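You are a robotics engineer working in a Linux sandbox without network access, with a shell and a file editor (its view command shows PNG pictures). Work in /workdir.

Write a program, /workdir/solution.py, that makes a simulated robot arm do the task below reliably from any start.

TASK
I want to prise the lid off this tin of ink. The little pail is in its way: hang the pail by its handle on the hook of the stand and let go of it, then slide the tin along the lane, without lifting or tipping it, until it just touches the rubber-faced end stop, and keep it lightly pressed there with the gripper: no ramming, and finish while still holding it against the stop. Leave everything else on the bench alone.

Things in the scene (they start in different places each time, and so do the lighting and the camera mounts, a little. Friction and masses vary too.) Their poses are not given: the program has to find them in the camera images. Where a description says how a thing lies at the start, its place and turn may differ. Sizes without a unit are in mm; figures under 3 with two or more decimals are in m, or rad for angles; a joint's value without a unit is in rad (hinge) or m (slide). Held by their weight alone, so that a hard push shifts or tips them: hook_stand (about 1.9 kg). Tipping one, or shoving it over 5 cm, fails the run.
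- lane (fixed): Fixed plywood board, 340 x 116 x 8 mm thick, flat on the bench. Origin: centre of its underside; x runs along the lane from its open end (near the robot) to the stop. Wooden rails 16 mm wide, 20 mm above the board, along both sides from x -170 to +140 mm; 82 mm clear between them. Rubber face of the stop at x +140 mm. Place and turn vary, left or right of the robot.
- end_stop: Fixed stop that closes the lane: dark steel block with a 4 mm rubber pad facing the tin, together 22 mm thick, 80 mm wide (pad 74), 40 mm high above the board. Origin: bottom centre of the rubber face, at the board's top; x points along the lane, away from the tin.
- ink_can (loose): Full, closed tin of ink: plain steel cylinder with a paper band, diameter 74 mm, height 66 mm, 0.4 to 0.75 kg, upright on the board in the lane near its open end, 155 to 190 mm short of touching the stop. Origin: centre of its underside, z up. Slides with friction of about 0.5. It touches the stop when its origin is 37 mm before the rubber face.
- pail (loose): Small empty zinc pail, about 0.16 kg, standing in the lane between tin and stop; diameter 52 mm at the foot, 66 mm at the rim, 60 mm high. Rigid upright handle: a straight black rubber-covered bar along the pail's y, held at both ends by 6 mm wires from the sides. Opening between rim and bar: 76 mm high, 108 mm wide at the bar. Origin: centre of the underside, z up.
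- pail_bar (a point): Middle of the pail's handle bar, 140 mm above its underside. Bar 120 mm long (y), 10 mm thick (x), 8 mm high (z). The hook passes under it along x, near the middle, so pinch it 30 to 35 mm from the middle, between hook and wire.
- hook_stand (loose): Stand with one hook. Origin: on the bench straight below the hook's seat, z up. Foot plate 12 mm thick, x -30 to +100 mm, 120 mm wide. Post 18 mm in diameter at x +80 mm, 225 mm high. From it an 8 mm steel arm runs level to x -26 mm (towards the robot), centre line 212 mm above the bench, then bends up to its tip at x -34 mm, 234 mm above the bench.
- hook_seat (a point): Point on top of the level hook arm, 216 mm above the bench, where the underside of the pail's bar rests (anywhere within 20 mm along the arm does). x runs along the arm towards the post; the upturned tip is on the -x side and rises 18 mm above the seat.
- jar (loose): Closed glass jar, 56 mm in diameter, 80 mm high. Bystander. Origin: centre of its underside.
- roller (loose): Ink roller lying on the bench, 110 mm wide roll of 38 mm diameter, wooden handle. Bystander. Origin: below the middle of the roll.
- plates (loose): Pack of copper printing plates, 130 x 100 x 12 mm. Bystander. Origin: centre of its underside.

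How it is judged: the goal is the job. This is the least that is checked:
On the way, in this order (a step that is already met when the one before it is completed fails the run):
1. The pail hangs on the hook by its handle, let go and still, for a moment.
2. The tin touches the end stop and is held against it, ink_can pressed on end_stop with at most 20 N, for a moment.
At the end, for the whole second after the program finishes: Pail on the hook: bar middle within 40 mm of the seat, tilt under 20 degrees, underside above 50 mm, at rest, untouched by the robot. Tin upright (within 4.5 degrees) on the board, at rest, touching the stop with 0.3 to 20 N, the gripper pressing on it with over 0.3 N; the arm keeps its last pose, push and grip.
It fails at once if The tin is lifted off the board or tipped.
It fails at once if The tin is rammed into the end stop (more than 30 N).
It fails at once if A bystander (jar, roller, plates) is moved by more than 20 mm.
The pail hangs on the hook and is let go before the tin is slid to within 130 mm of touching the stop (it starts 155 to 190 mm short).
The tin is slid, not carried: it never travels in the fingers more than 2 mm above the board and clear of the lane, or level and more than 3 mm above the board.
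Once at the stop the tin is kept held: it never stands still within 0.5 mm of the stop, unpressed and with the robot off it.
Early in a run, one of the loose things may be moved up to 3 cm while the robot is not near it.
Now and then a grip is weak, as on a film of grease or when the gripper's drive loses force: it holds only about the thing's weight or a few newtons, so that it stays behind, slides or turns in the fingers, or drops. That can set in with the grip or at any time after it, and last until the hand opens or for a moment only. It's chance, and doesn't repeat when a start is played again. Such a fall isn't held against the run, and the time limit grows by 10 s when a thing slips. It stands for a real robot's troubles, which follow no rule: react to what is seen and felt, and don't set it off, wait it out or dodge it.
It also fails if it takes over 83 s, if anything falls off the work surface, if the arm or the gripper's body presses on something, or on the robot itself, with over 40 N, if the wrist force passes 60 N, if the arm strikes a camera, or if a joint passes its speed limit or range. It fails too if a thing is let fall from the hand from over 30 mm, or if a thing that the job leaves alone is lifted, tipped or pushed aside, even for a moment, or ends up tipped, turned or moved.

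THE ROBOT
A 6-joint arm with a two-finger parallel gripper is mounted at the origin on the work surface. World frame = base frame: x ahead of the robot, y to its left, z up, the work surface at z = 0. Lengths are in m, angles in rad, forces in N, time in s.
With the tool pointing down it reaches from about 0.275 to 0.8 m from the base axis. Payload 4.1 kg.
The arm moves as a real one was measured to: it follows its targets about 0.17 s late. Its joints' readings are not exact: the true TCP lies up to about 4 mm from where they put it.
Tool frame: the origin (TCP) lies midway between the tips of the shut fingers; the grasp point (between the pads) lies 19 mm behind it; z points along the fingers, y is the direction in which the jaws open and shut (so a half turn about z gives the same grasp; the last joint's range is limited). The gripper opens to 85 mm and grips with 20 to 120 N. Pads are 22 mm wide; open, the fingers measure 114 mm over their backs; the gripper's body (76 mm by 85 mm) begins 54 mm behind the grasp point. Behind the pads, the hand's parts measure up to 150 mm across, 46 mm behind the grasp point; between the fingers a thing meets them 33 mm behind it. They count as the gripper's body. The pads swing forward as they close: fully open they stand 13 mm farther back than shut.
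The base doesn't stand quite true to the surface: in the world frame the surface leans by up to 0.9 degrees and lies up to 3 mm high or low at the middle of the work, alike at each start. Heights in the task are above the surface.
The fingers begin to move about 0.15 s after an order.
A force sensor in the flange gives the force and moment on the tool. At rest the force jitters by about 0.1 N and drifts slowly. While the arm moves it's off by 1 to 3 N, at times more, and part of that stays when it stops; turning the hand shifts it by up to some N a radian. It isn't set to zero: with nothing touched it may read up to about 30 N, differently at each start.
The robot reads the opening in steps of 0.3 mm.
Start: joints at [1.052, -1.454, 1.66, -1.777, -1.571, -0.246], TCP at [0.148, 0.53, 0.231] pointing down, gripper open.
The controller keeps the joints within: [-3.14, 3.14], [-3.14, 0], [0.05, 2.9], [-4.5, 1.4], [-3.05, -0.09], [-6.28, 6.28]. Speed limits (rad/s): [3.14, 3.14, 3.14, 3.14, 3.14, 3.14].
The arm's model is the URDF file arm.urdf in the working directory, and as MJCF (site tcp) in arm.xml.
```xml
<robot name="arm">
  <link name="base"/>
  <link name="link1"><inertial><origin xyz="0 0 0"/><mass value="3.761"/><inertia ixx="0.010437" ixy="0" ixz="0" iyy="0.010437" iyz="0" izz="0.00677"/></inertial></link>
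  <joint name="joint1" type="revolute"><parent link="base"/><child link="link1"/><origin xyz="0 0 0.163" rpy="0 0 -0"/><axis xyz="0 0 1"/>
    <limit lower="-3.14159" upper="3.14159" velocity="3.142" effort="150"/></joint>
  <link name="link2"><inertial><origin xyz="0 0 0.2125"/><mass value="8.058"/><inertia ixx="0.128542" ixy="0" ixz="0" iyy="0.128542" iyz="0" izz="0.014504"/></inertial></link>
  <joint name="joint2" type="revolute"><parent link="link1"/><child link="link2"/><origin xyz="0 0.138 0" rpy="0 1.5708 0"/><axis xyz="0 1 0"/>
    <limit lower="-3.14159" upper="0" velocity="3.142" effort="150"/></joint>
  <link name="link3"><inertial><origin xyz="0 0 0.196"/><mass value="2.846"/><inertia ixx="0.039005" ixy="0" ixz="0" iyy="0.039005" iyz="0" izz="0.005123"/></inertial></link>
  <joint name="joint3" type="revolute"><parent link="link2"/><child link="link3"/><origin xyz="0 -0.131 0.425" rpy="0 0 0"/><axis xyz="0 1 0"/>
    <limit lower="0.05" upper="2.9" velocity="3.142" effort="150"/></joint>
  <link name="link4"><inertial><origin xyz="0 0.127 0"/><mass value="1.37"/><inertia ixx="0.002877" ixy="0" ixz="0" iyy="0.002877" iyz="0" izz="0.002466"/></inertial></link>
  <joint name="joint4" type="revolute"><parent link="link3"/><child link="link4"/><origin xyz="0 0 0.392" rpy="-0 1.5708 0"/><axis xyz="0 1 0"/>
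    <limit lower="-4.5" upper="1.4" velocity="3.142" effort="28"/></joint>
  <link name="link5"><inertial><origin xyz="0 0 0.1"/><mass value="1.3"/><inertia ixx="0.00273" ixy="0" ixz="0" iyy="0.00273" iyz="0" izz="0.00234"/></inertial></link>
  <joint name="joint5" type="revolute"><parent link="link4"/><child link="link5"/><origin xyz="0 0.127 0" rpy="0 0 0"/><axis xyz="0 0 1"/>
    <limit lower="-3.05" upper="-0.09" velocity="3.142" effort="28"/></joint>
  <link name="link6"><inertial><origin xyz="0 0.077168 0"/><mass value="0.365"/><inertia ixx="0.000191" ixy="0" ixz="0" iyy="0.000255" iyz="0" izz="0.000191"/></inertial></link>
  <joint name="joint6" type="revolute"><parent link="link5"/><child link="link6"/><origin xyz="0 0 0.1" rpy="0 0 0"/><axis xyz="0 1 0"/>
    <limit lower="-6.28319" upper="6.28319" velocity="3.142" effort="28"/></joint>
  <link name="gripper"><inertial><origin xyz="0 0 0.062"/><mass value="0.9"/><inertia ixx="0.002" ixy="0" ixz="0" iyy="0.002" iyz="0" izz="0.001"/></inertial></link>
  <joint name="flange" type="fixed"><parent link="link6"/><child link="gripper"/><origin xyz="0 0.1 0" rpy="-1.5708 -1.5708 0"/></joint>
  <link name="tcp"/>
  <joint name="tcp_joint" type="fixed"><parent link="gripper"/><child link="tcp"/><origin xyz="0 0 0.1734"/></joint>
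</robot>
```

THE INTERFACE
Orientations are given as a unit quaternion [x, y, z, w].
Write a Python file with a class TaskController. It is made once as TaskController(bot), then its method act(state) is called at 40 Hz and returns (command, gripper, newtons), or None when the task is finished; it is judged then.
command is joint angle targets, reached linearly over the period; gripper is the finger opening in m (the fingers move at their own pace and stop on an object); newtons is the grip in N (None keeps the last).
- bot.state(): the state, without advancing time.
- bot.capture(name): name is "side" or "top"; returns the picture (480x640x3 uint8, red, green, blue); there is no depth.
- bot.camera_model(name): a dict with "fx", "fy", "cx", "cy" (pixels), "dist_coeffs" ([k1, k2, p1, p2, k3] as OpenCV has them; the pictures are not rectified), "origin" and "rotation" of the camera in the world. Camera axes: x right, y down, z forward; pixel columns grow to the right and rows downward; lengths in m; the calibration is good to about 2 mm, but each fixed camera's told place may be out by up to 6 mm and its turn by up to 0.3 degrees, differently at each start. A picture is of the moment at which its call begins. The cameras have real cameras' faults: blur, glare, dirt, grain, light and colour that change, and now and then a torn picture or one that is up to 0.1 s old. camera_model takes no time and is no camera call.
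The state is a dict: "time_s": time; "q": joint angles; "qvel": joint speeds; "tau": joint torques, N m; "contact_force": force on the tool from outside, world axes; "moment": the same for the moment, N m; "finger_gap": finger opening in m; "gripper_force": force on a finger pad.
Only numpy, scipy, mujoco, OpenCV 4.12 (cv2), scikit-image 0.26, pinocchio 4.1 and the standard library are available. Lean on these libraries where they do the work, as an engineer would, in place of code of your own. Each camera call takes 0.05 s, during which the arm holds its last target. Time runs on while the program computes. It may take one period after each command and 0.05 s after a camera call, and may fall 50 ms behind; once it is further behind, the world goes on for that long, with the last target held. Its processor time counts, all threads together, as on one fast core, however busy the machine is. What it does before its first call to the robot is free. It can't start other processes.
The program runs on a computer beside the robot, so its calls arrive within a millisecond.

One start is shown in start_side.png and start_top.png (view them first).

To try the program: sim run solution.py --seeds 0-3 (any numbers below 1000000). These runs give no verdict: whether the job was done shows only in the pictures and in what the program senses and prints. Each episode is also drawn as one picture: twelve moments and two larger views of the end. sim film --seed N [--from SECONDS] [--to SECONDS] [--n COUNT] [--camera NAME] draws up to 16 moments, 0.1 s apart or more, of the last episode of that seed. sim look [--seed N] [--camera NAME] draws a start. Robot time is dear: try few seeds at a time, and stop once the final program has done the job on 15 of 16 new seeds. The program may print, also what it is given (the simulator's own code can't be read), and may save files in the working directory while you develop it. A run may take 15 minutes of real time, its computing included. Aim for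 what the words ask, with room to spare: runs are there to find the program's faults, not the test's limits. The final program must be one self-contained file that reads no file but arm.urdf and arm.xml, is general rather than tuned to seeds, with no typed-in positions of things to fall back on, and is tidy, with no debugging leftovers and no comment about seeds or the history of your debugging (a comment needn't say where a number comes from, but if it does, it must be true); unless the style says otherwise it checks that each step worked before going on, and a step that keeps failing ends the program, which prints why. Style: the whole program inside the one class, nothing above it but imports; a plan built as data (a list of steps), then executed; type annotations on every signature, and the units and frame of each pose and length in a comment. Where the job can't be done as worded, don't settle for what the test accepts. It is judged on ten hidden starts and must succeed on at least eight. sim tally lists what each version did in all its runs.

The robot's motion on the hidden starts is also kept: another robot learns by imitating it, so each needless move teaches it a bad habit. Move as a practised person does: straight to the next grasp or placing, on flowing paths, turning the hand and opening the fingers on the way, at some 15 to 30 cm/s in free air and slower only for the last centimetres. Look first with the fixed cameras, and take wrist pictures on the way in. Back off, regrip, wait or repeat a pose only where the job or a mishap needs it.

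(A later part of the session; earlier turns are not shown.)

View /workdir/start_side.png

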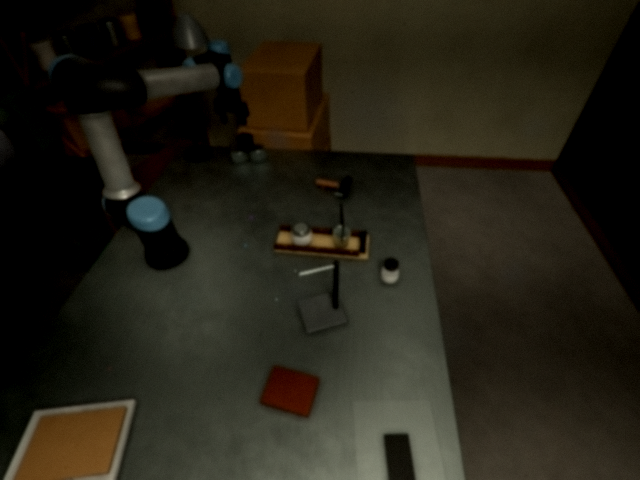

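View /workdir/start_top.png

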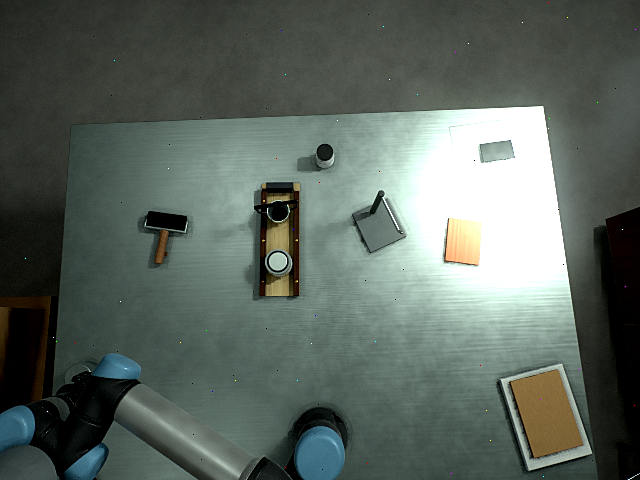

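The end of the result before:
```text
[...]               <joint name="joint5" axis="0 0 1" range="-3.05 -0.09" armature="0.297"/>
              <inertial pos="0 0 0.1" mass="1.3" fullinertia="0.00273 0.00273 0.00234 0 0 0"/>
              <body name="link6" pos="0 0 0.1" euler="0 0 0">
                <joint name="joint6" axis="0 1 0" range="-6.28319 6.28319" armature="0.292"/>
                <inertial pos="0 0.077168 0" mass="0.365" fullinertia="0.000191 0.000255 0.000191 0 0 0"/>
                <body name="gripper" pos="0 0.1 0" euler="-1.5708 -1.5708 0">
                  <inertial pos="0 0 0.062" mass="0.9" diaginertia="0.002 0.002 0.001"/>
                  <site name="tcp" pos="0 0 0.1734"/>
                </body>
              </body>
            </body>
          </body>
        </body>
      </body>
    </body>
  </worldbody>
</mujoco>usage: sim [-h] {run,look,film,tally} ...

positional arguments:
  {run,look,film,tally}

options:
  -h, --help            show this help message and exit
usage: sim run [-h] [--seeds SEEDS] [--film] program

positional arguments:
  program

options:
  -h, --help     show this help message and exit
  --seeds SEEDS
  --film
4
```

```bash
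cd /workdir; sim look --help; sim film --help; sim tally; time sim look --seed 1; ls pics; python -c "import matplotlib, PIL; print('ok')"; python -V
```

```text
usage: sim look [-h] [--seed SEED] [--camera CAMERA]

options:
  -h, --help       show this help message and exit
  --seed SEED
  --camera CAMERA
usage: sim film [-h] [--seed SEED] [--from START] [--to STOP] [--n N]
                [--camera CAMERA]

options:
  -h, --help       show this help message and exit
  --seed SEED
  --from START
  --to STOP
  --n N
  --camera CAMERA
no runs yet
picture: /workdir/pics/look_1.png
look_1.png
Python 3.13.15

real	0m2.054s
user	0m0.036s
sys	0m0.001s
Traceback (most recent call last):
  File "<string>", line 1, in <module>
    import matplotlib, PIL; print('ok')
    ^^^^^^^^^^^^^^^^^^^^^^
ModuleNotFoundError: No module named 'matplotlib'
```

View /workdir/pics/look_1.png

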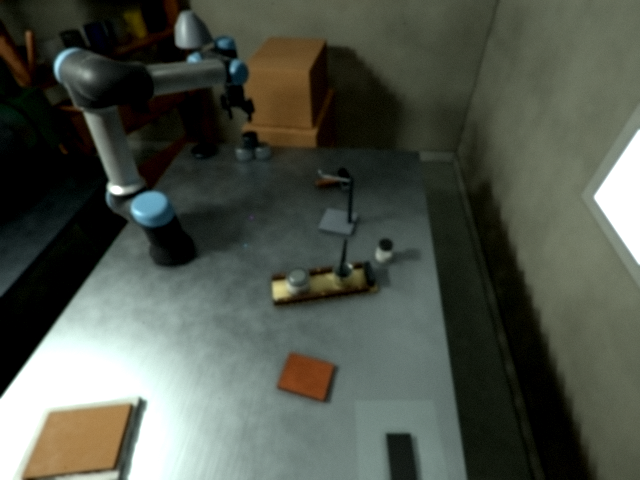

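```bash
cd /workdir; mkdir -p dev/data; cat > dev/grab.py <<'E'
import numpy as np, pickle, time
class TaskController:
    def __init__(s,bot):
        s.bot=bot
    def act(s,st):
        d={'state':st}
        for n in('top','side'):
            d[n]=[s.bot.capture(n) for i in range(5)]
            d[n+'_m']=s.bot.camera_model(n)
        f='/workdir/dev/data/%d.pkl'%time.time_ns()
        pickle.dump(d,open(f,'wb'))
        print('FILE',f); print(st, d['top_m'], d['side_m'])
        return None
E
time sim run dev/grab.py --seeds 0-1; ls dev/data pics
```

```text
seed 0: ran (1.8 s)
  peaks (forces smoothed over 0.04 s; joint_speed as a share of its limit): {'wrist_N': 0.02, 'joint_speed': 0.0}
  printed:
    FILE /workdir/dev/data/1799214728883249616.pkl
    {'time_s': 0.0, 'q': array([ 1.051884, -1.453512,  1.660032, -1.777296, -1.5708  , -0.246156]), 'qvel': array([ 1.11711058e-03, -2.35152517e-04, -8.79282297e-04, -4.96013214e-04,
            2.94143638e-04, -8.91923655e-05]), 'tau': array([ 2.99110902e-01, -2.84911215e+01, -2.26238542e+01, -2.51258483e+00,
            1.04250243e-03,  4.92858304e-03]), 'contact_force': array([ 2.52601109,  4.56506243, -7.6279844 ]), 'moment': array([ 0.1162115 , -0.14895689, -0.05013761]), 'gripper_force': 0.0, 'finger_gap': 0.085365} {'fx': 489.59, 'fy': 489.59, 'cx': 316.41, 'cy': 217.19, 'dist_coeffs': array([0., 0., 0., 0., 0.]), 'origin': array([ 0.29910496, -0.02721573,  1.42929689]), 'rotation': array([-0.69423274,  0.71183595, -0.07085902,  0.07943226])} {'fx': 352.15999999999997, 'fy': 352.15999999999997, 'cx': 328.53999999999996, 'cy': 232.38, 'dist_coeffs': array([0., 0., 0., 0., 0.]), 'origin': array([ 0.66537776, -0.82565148,  0.93086412]), 'rotation': array([ 0.91845142,  0.05963535, -0.01630879, -0.39067202])}
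seed 1: ran (1.8 s)
  peaks (forces smoothed over 0.04 s; joint_speed as a share of its limit): {'wrist_N': 0.02, 'joint_speed': 0.0}
  printed:
    FILE /workdir/dev/data/1799214728972902010.pkl
    {'time_s': 0.0, 'q': array([ 1.051908, -1.453488,  1.660008, -1.77732 , -1.570788, -0.246084]), 'qvel': array([ 0.00052006,  0.00018573, -0.00075194, -0.00017261,  0.00195555,
            0.00066415]), 'tau': array([ 3.01781835e-01, -2.85072726e+01, -2.26177582e+01, -2.51075569e+00,
            1.46529827e-02,  1.14716385e-02]), 'contact_force': array([ 0.59971274, -4.55872399, -1.97255636]), 'moment': array([-0.04595066,  0.0177425 , -0.04698785]), 'gripper_force': 0.0, 'finger_gap': 0.085365} {'fx': 489.59, 'fy': 489.59, 'cx': 316.41, 'cy': 217.19, 'dist_coeffs': array([0., 0., 0., 0., 0.]), 'origin': array([ 0.2814129 , -0.01690139,  1.45032885]), 'rotation': array([-0.68852121,  0.71683139, -0.07120716,  0.0837905 ])} {'fx': 352.15999999999997, 'fy': 352.15999999999997, 'cx': 328.53999999999996, 'cy': 232.38, 'dist_coeffs': array([0., 0., 0., 0., 0.]), 'origin': array([ 0.66481625, -0.81150051,  0.94545278]), 'rotation': array([ 0.92166273,  0.04310118, -0.02358006, -0.38486891])}
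2 run
dev/data:
1799214728883249616.pkl
1799214728972902010.pkl

pics:
look_1.png

real	0m5.399s
user	0m0.029s
sys	0m0.010s
```

```bash
cd /workdir; mv dev/data/1799214728883249616.pkl dev/data/s0.pkl; mv dev/data/1799214728972902010.pkl dev/data/s1.pkl
cat > dev/grab.sh <<'E'
sim run dev/grab.py --seeds $1 | awk '/^seed/{s=$2; sub(":","",s)} /FILE/{system("mv "$2" /workdir/dev/data/s"s".pkl")}'
E
bash dev/grab.sh 2-23; ls dev/data
cat > dev/sheet.py <<'E'
import pickle,cv2,numpy as np
for cam,(x0,x1,y0,y1) in (('top',(120,520,100,340)),('side',(200,460,140,400))):
  for k in range(2):
    ims=[]
    for s in range(12*k,12*k+12):
        d=pickle.load(open(f'dev/data/s{s}.pkl','rb'))
        im=d[cam][0][y0:y1,x0:x1,::-1]
        im=cv2.resize(im,None,fx=1.6,fy=1.6,interpolation=cv2.INTER_CUBIC)
        cv2.putText(im,str(s),(5,20),0,.7,(0,0,255),2); ims.append(im)
    n=3 if cam=='top' else 4
    cv2.imwrite(f'dev/{cam}{k}.png',np.vstack([np.hstack(ims[i:i+n]) for i in range(0,12,n)]))
E
python dev/sheet.py
```

```text
s0.pkl
s1.pkl
s10.pkl
s11.pkl
s12.pkl
s13.pkl
s14.pkl
s15.pkl
s16.pkl
s17.pkl
s18.pkl
s19.pkl
s2.pkl
s20.pkl
s21.pkl
s22.pkl
s23.pkl
s3.pkl
s4.pkl
s5.pkl
s6.pkl
s7.pkl
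s8.pkl
s9.pkl
```

View /workdir/dev/top0.png

View /workdir/dev/top1.png

View /workdir/dev/side0.png

View /workdir/dev/side1.png

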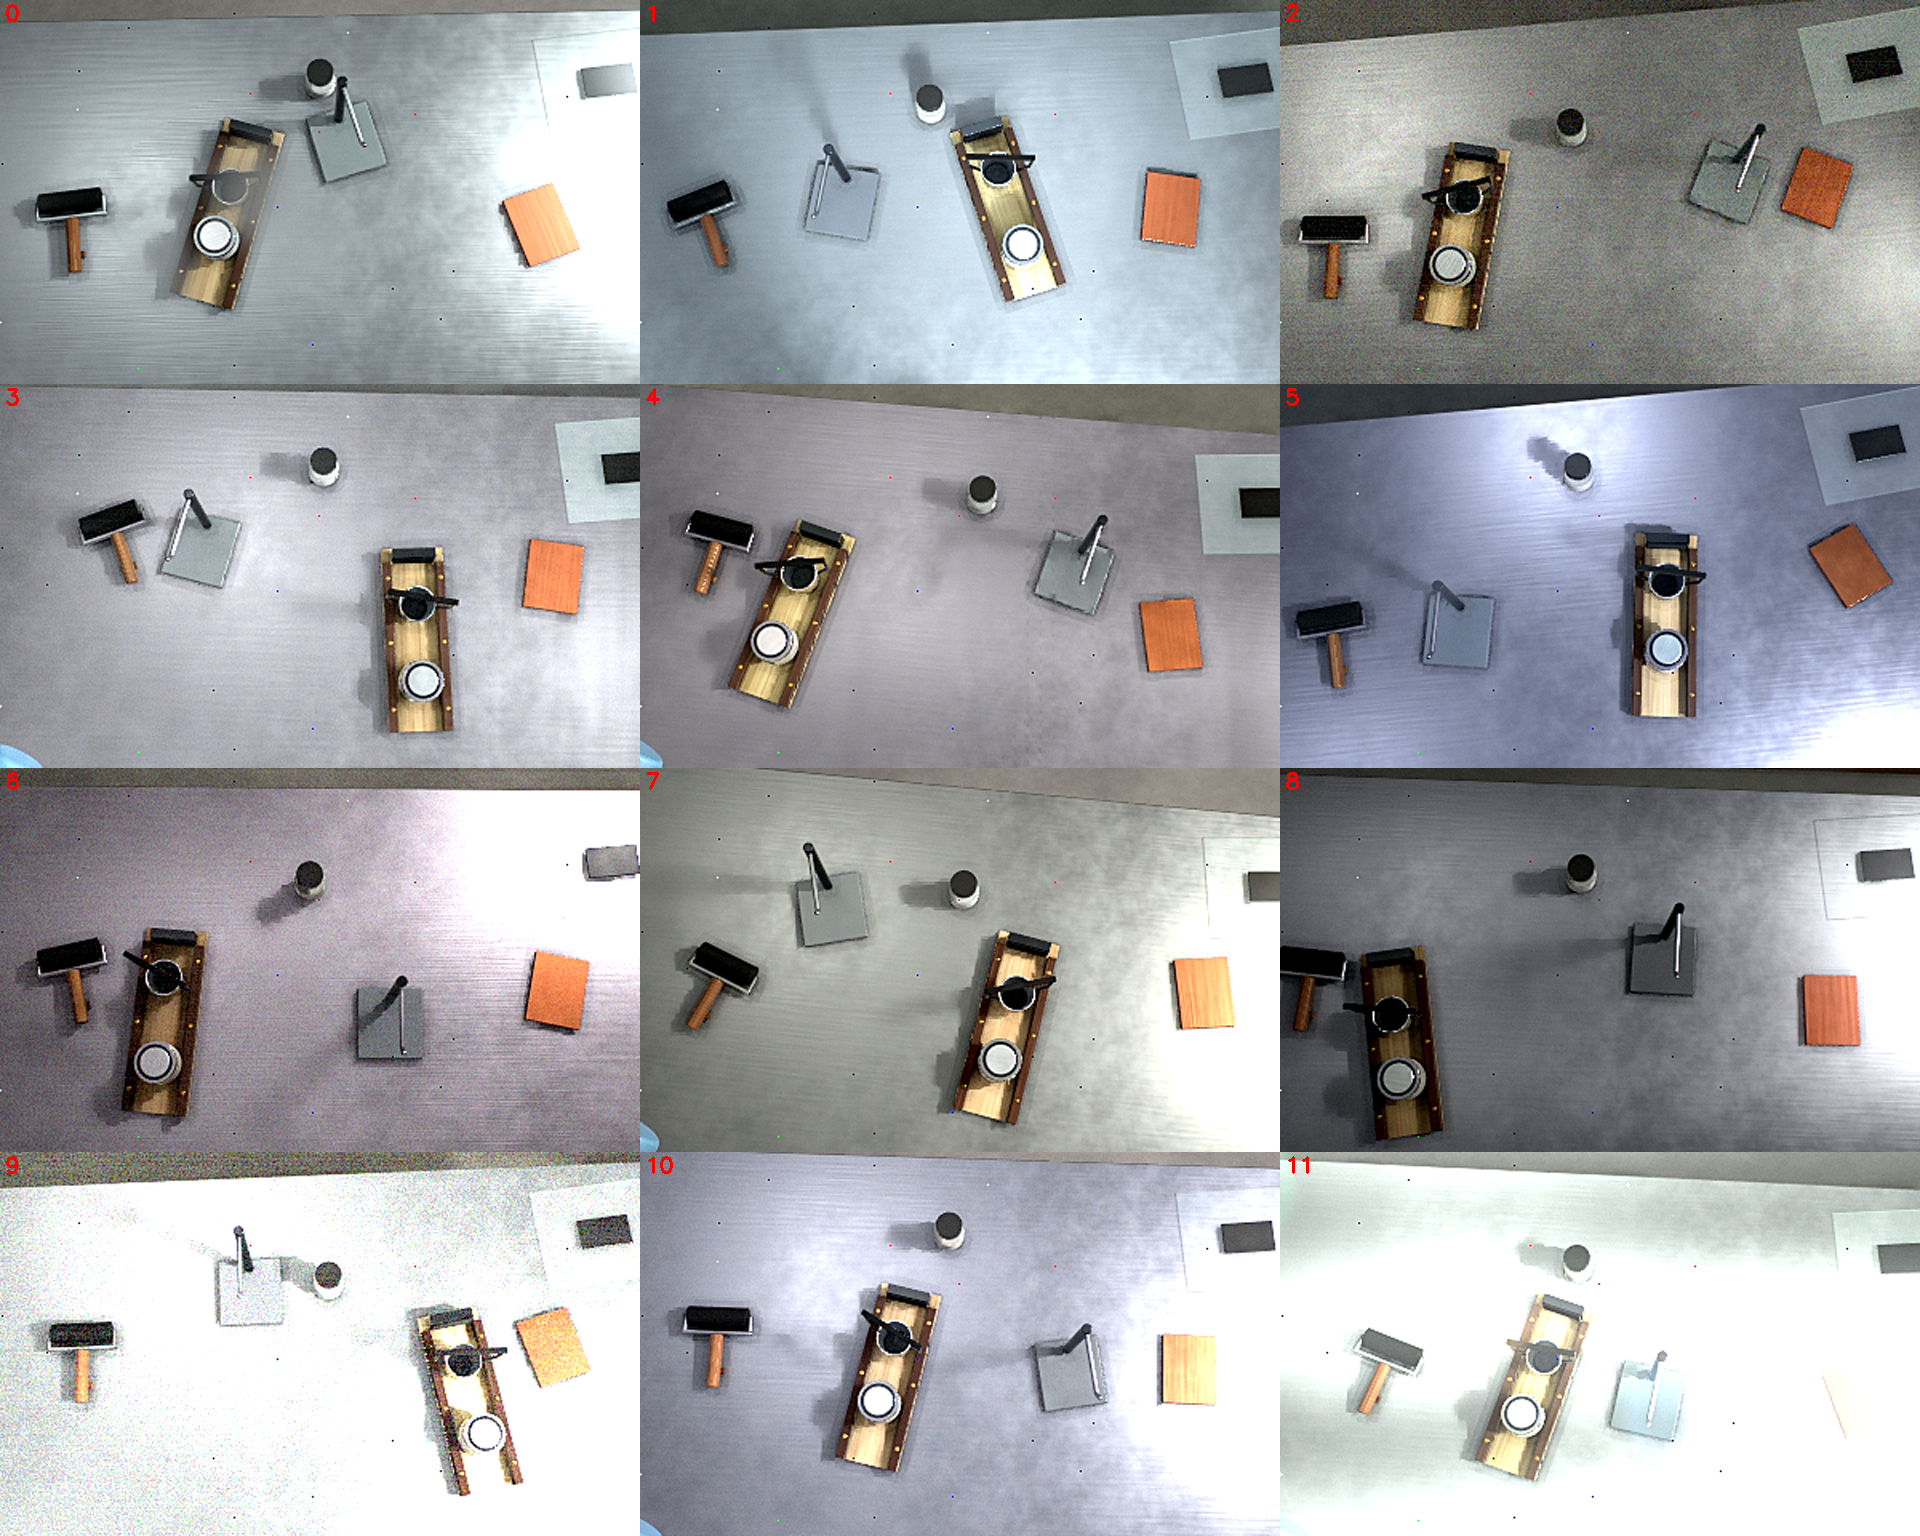

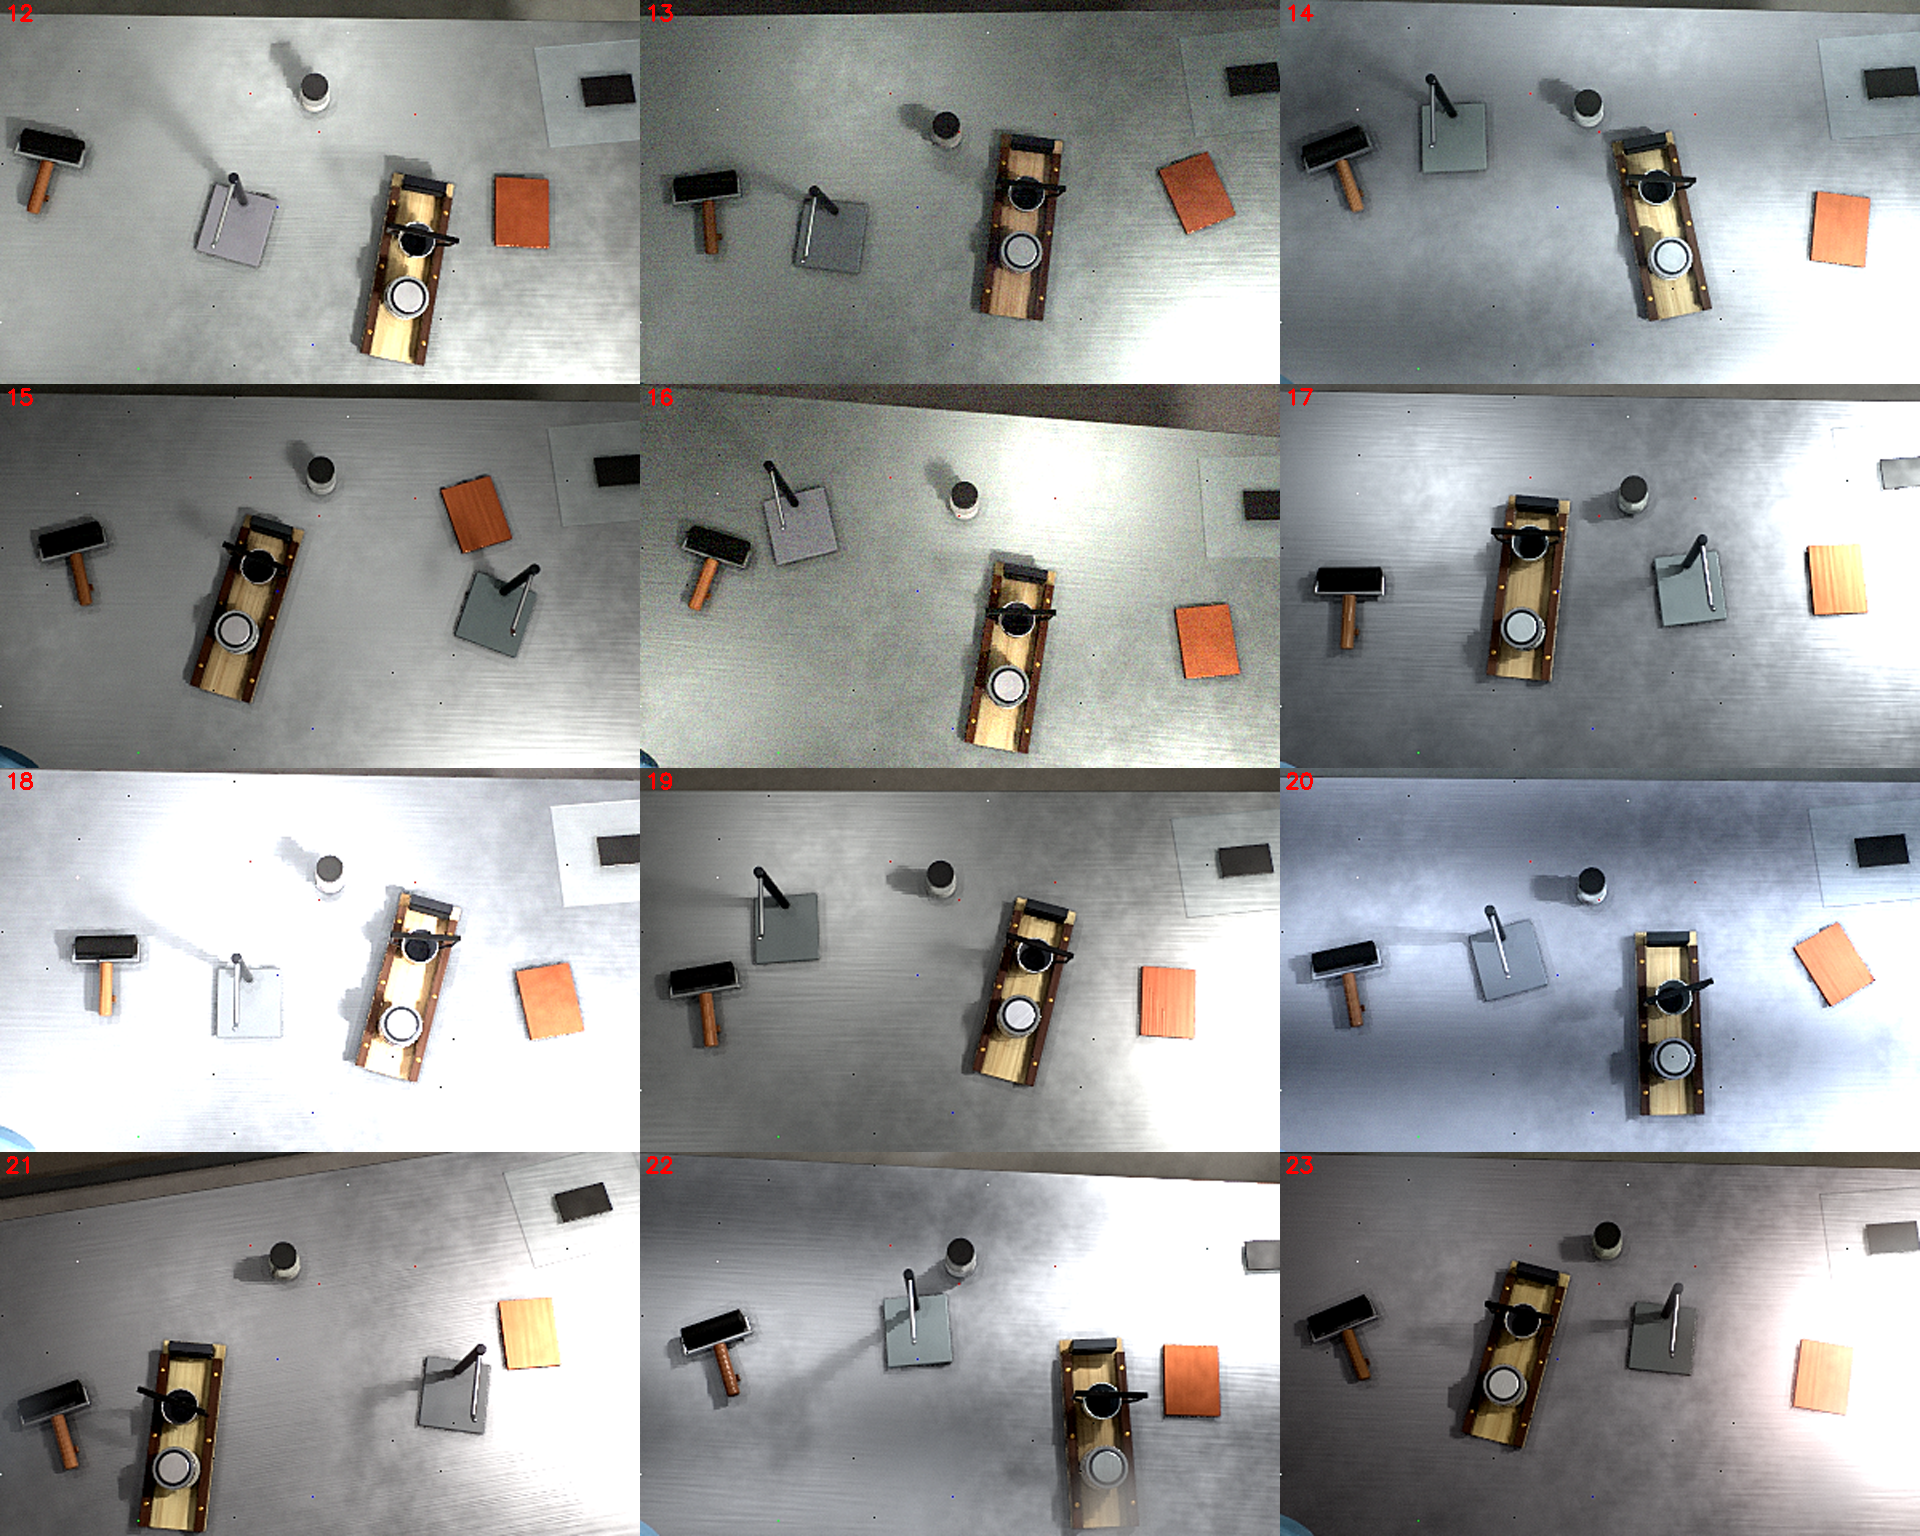

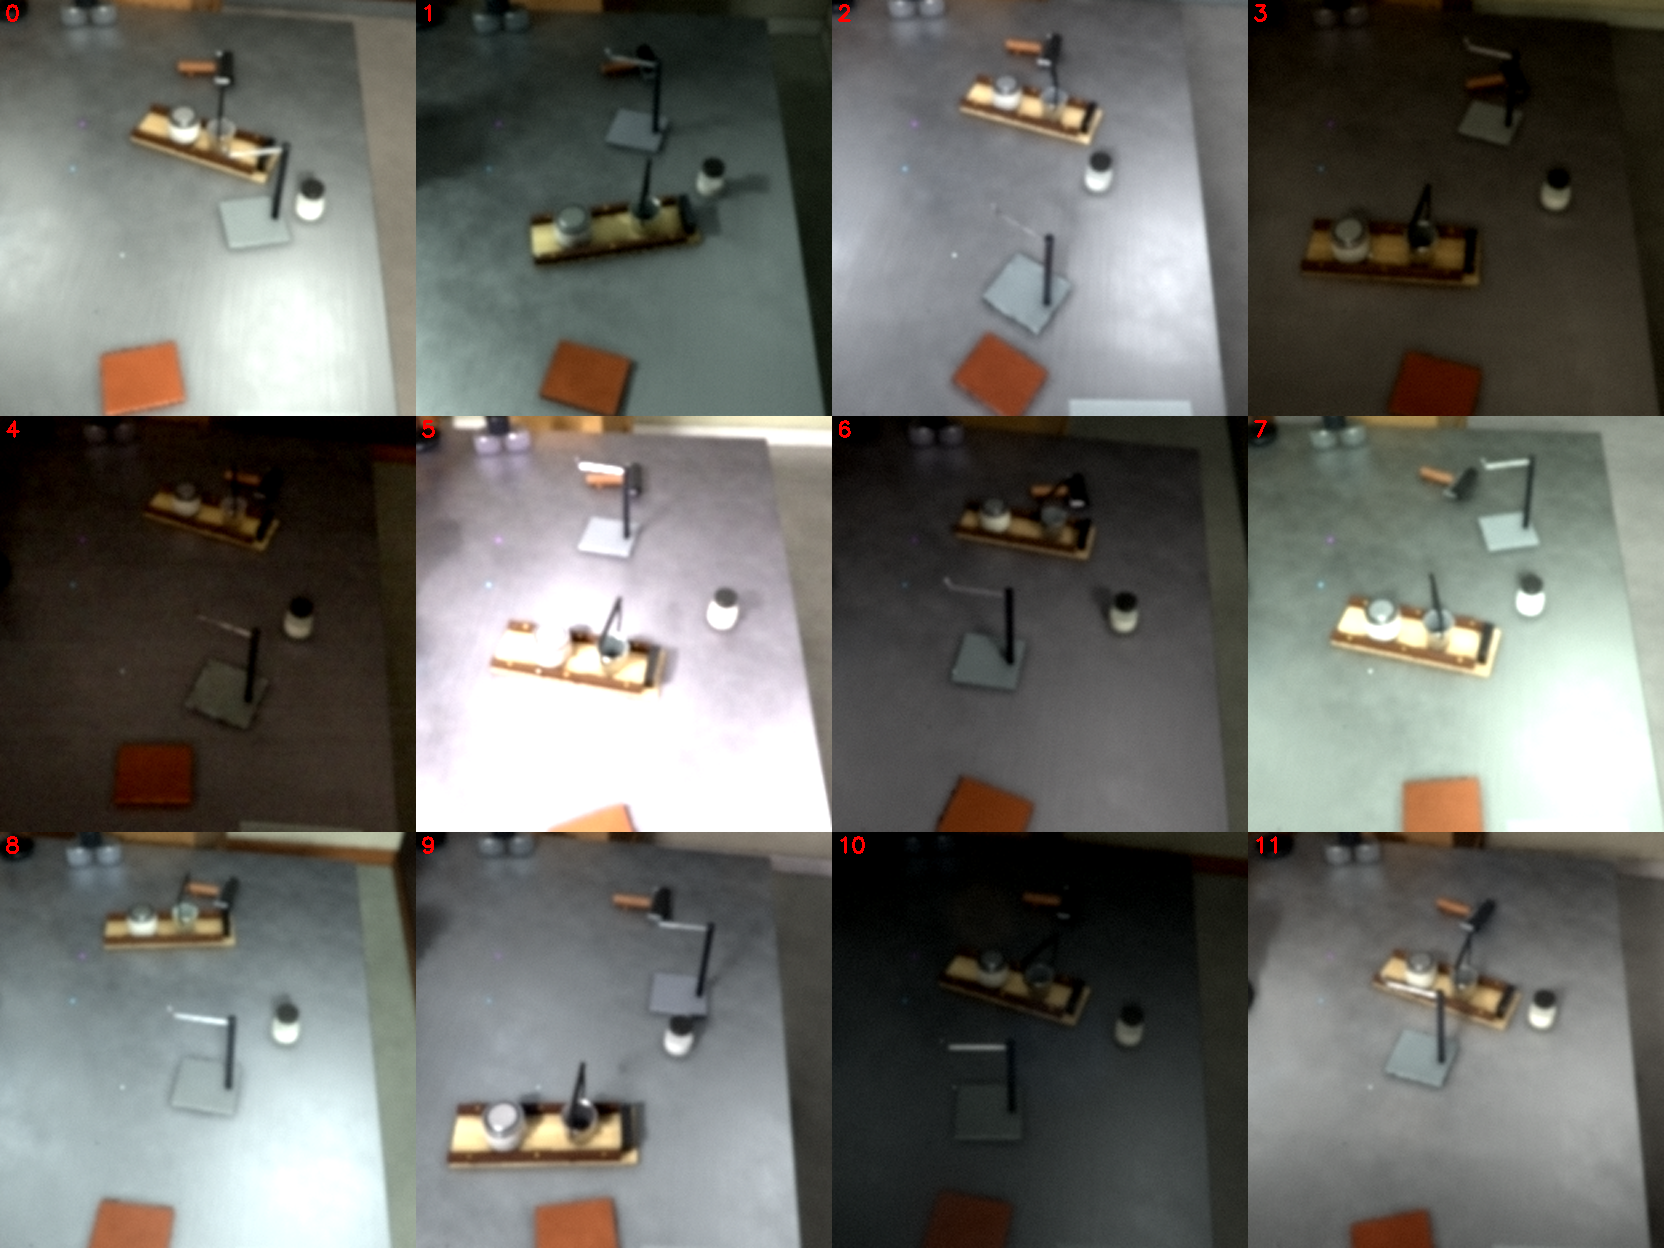

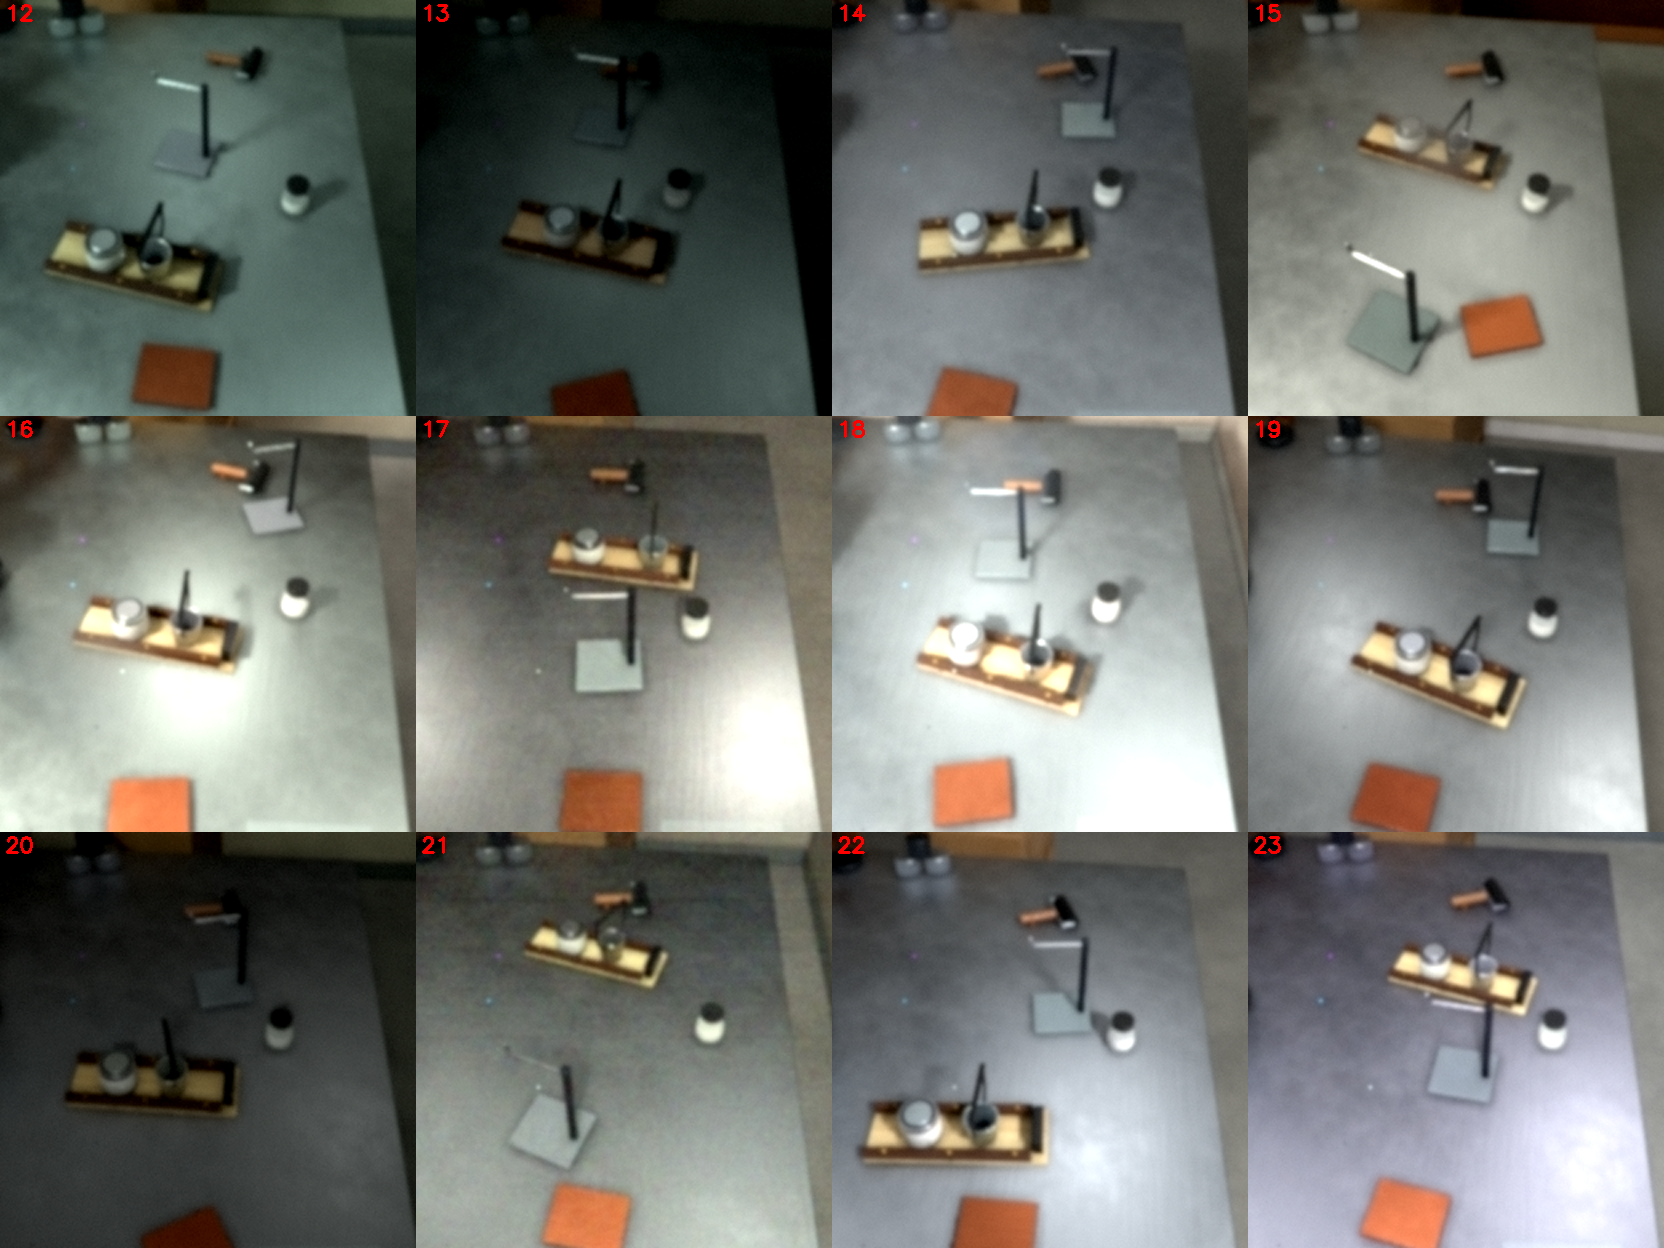

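```bash
cd /workdir; cat > dev/z.py <<'E'
import pickle,cv2,numpy as np
ims=[]
for s,(x0,y0) in ((17,(235,155)),(11,(235,180)),(8,(150,175)),(3,(210,160))):
    d=pickle.load(open(f'dev/data/s{s}.pkl','rb'))
    im=np.median(d['top'],0).astype(np.uint8)[y0:y0+160,x0:x0+200,::-1]
    ims.append(cv2.resize(im,None,fx=5,fy=5,interpolation=cv2.INTER_CUBIC))
cv2.imwrite('dev/z.png',np.vstack([np.hstack(ims[:2]),np.hstack(ims[2:])]))
for s in range(24):
    d=pickle.load(open(f'dev/data/s{s}.pkl','rb'))
    for c in('top','side'):
        a=np.array(d[c],float);m=np.median(a,0)
        print(s,c,a.mean((1,2,3)).round(1),np.abs(a-m).mean((1,2,3)).round(1),d[c+'_m']['origin'].round(3),end=' ')
    print()
E
python dev/z.py
```

View /workdir/dev/z.png

```text
0 top [125.5 130.2 125.5 133.5 123. ] [1.1 3.8 1.1 7.  3.5] [ 0.299 -0.027  1.429] 0 side [103.5 103.5 103.5 103.5 103.5] [1. 1. 1. 1. 1.] [ 0.665 -0.826  0.931] 
1 top [138.6 141.3 138.6 138.6 138.6] [1.2 2.5 1.2 1.2 1.2] [ 0.281 -0.017  1.45 ] 1 side [79.  80.2 79.7 79.6 80.2] [2.7 1.5 2.1 2.4 1.3] [ 0.665 -0.812  0.945] 
2 top [ 90.   93.3  91.7  93.1 107.7] [ 7.9  7.4  7.5  7.1 15.1] [ 0.293 -0.     1.456] 2 side [96.3 96.4 96.4 96.4 96.4] [1.1 1.1 1.1 1.1 1.1] [ 0.661 -0.808  0.967] 
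3 top [133.7 135.9 145.2 135.9 135.7] [3.7 2.7 8.9 2.7 2.7] [ 0.306 -0.017  1.457] 3 side [33.1 33.1 33.1 33.1 33.1] [1.1 1.1 1.1 1.1 1.1] [ 0.645 -0.802  0.932] 
4 top [111.6 109.9 116.4 111.1 111.2] [2.5 5.2 5.7 3.  6.6] [ 0.282 -0.03   1.454] 4 side [18.7 19.  19.  19.  19. ] [1.7 1.3 1.4 1.5 1.2] [ 0.68  -0.839  0.96 ] 
5 top [119.8 129.1 129.1 129.1 133. ] [9.3 1.  1.  1.  4. ] [ 0.291 -0.005  1.442] 5 side [187.5 187.4 187.5 187.4 187.4] [0.9 0.8 0.8 0.9 0.8] [ 0.648 -0.815  0.951] 
6 top [91.9 94.3 86.2 94.5 92.9] [5.7 6.6 7.8 6.2 6.6] [ 0.319 -0.031  1.444] 6 side [56.8 55.  56.8 54.7 56.1] [4.5 2.  3.5 4.2 1.8] [ 0.665 -0.825  0.944] 
7 top [125.  122.5 125.  124.7 125.1] [1.2 2.3 1.2 1.2 1.4] [ 0.278 -0.026  1.434] 7 side [144.3 145.7 145.2 144.9 145.8] [3.8 1.9 2.7 3.  1.4] [ 0.647 -0.83   0.951] 
8 top [64.4 62.9 59.9 64.1 65.3] [2.4 4.2 4.4 2.7 5.4] [ 0.313 -0.008  1.447] 8 side [101.3 101.3 101.3 101.3 101.3] [1.1 1.1 1.1 1.1 1.1] [ 0.68  -0.824  0.97 ] 
9 top [181.6 181.7 183.2 177.1 181.6] [ 9.3  9.3  9.5 10.2  9.3] [ 0.292 -0.018  1.455] 9 side [98.8 98.8 98.5 99.2 98.6] [1.7 1.2 1.3 1.5 1.2] [ 0.678 -0.809  0.954] 
10 top [140.3 140.3 140.3 148.3 135. ] [2.  2.  2.  8.1 5.6] [ 0.318 -0.027  1.461] 10 side [21.6 24.5 22.4 24.  24. ] [4.9 2.2 3.4 4.  1.7] [ 0.682 -0.807  0.97 ] 
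11 top [198.4 214.  200.8 206.4 199.7] [ 8.2 14.6 12.6  8.9 18.2] [ 0.288 -0.025  1.461] 11 side [74.6 85.3 80.5 79.9 85.5] [22.3  9.  15.1 17.7  6.5] [ 0.672 -0.828  0.973] 
12 top [121.7 128.9 123.5 123.5 123.6] [2.8 5.3 2.  2.  2. ] [ 0.301 -0.01   1.444] 12 side [72.2 72.2 69.8 75.2 70.8] [11.6  4.8  7.6  8.1  3.9] [ 0.648 -0.807  0.963] 
13 top [94.  93.5 88.6 88.7 93.6] [5.6 5.4 5.8 5.7 5.4] [ 0.316 -0.02   1.457] 13 side [22.4 22.4 22.5 22.4 22.4] [1. 1. 1. 1. 1.] [ 0.652 -0.82   0.961] 
14 top [119.3 126.2 115.2 116.  123.6] [ 5.5 14.2 10.8  7.5 17.2] [ 0.313 -0.017  1.448] 14 side [92.5 94.1 94.  92.8 94.5] [1.8 1.2 1.3 1.7 1.3] [ 0.656 -0.829  0.949] 
15 top [91.4 90.3 89.4 94.3 90.2] [1.6 1.5 2.  3.6 1.6] [ 0.289 -0.013  1.456] 15 side [91.7 92.9 92.3 92.4 92.8] [2.6 1.5 1.9 2.1 1.3] [ 0.66  -0.814  0.961] 
16 top [122.9 107.8 123.6 119.  123.7] [ 6.2 13.1  6.5  5.9  6.6] [ 0.292 -0.04   1.452] 16 side [129.8 129.7 129.7 129.8 129.8] [1. 1. 1. 1. 1.] [ 0.683 -0.837  0.937] 
17 top [107.7 103.6 129.1 103.4 109. ] [ 2.3  4.1 22.   3.8  4.4] [ 0.32  -0.005  1.441] 17 side [103.  102.  103.1 101.9 102.4] [2.7 2.1 2.3 2.5 2. ] [ 0.661 -0.834  0.934] 
18 top [186.1 194.9 179.5 186.1 186.1] [1.4 8.8 6.6 1.4 1.4] [ 0.302 -0.034  1.453] 18 side [182.2 182.2 182.2 182.3 182.2] [0.8 0.8 0.8 0.8 0.8] [ 0.654 -0.816  0.965] 
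19 top [98.  90.5 90.5 90.5 97.5] [6.1 1.6 1.5 1.5 5.6] [ 0.315 -0.025  1.45 ] 19 side [99.1 99.1 99.1 99.1 99.1] [1. 1. 1. 1. 1.] [ 0.663 -0.826  0.956] 
20 top [113.4 121.4 108.2 124.8 110.3] [ 9.6 21.7 20.2 14.  29.3] [ 0.314 -0.     1.457] 20 side [29.6 29.6 29.6 29.6 29.6] [1.1 1.1 1.1 1.1 1.1] [ 0.654 -0.836  0.941] 
21 top [101.8  98.1 101.2 101.3 100.7] [1.6 2.9 1.3 1.5 1.5] [ 3.130e-01 -1.000e-03  1.441e+00] 21 side [112.8 112.9 113.1 112.9 112.9] [1.8 1.8 1.8 1.8 1.8] [ 0.657 -0.812  0.949] 
22 top [110.1 111.5 105.4 111.5 106. ] [ 6.4 15.2 13.7  8.5 20.1] [ 0.286 -0.029  1.427] 22 side [91.4 91.5 91.2 91.8 91.4] [1.4 1.1 1.2 1.3 1.1] [ 0.662 -0.825  0.952] 
23 top [78.4 86.8 87.  87.  87. ] [8.  1.2 1.2 1.2 1.2] [ 0.304 -0.014  1.464] 23 side [126.4 127.8 127.  127.4 127.7] [2.4 1.4 1.9 2.1 1.3] [ 0.649 -0.83   0.96 ]
```

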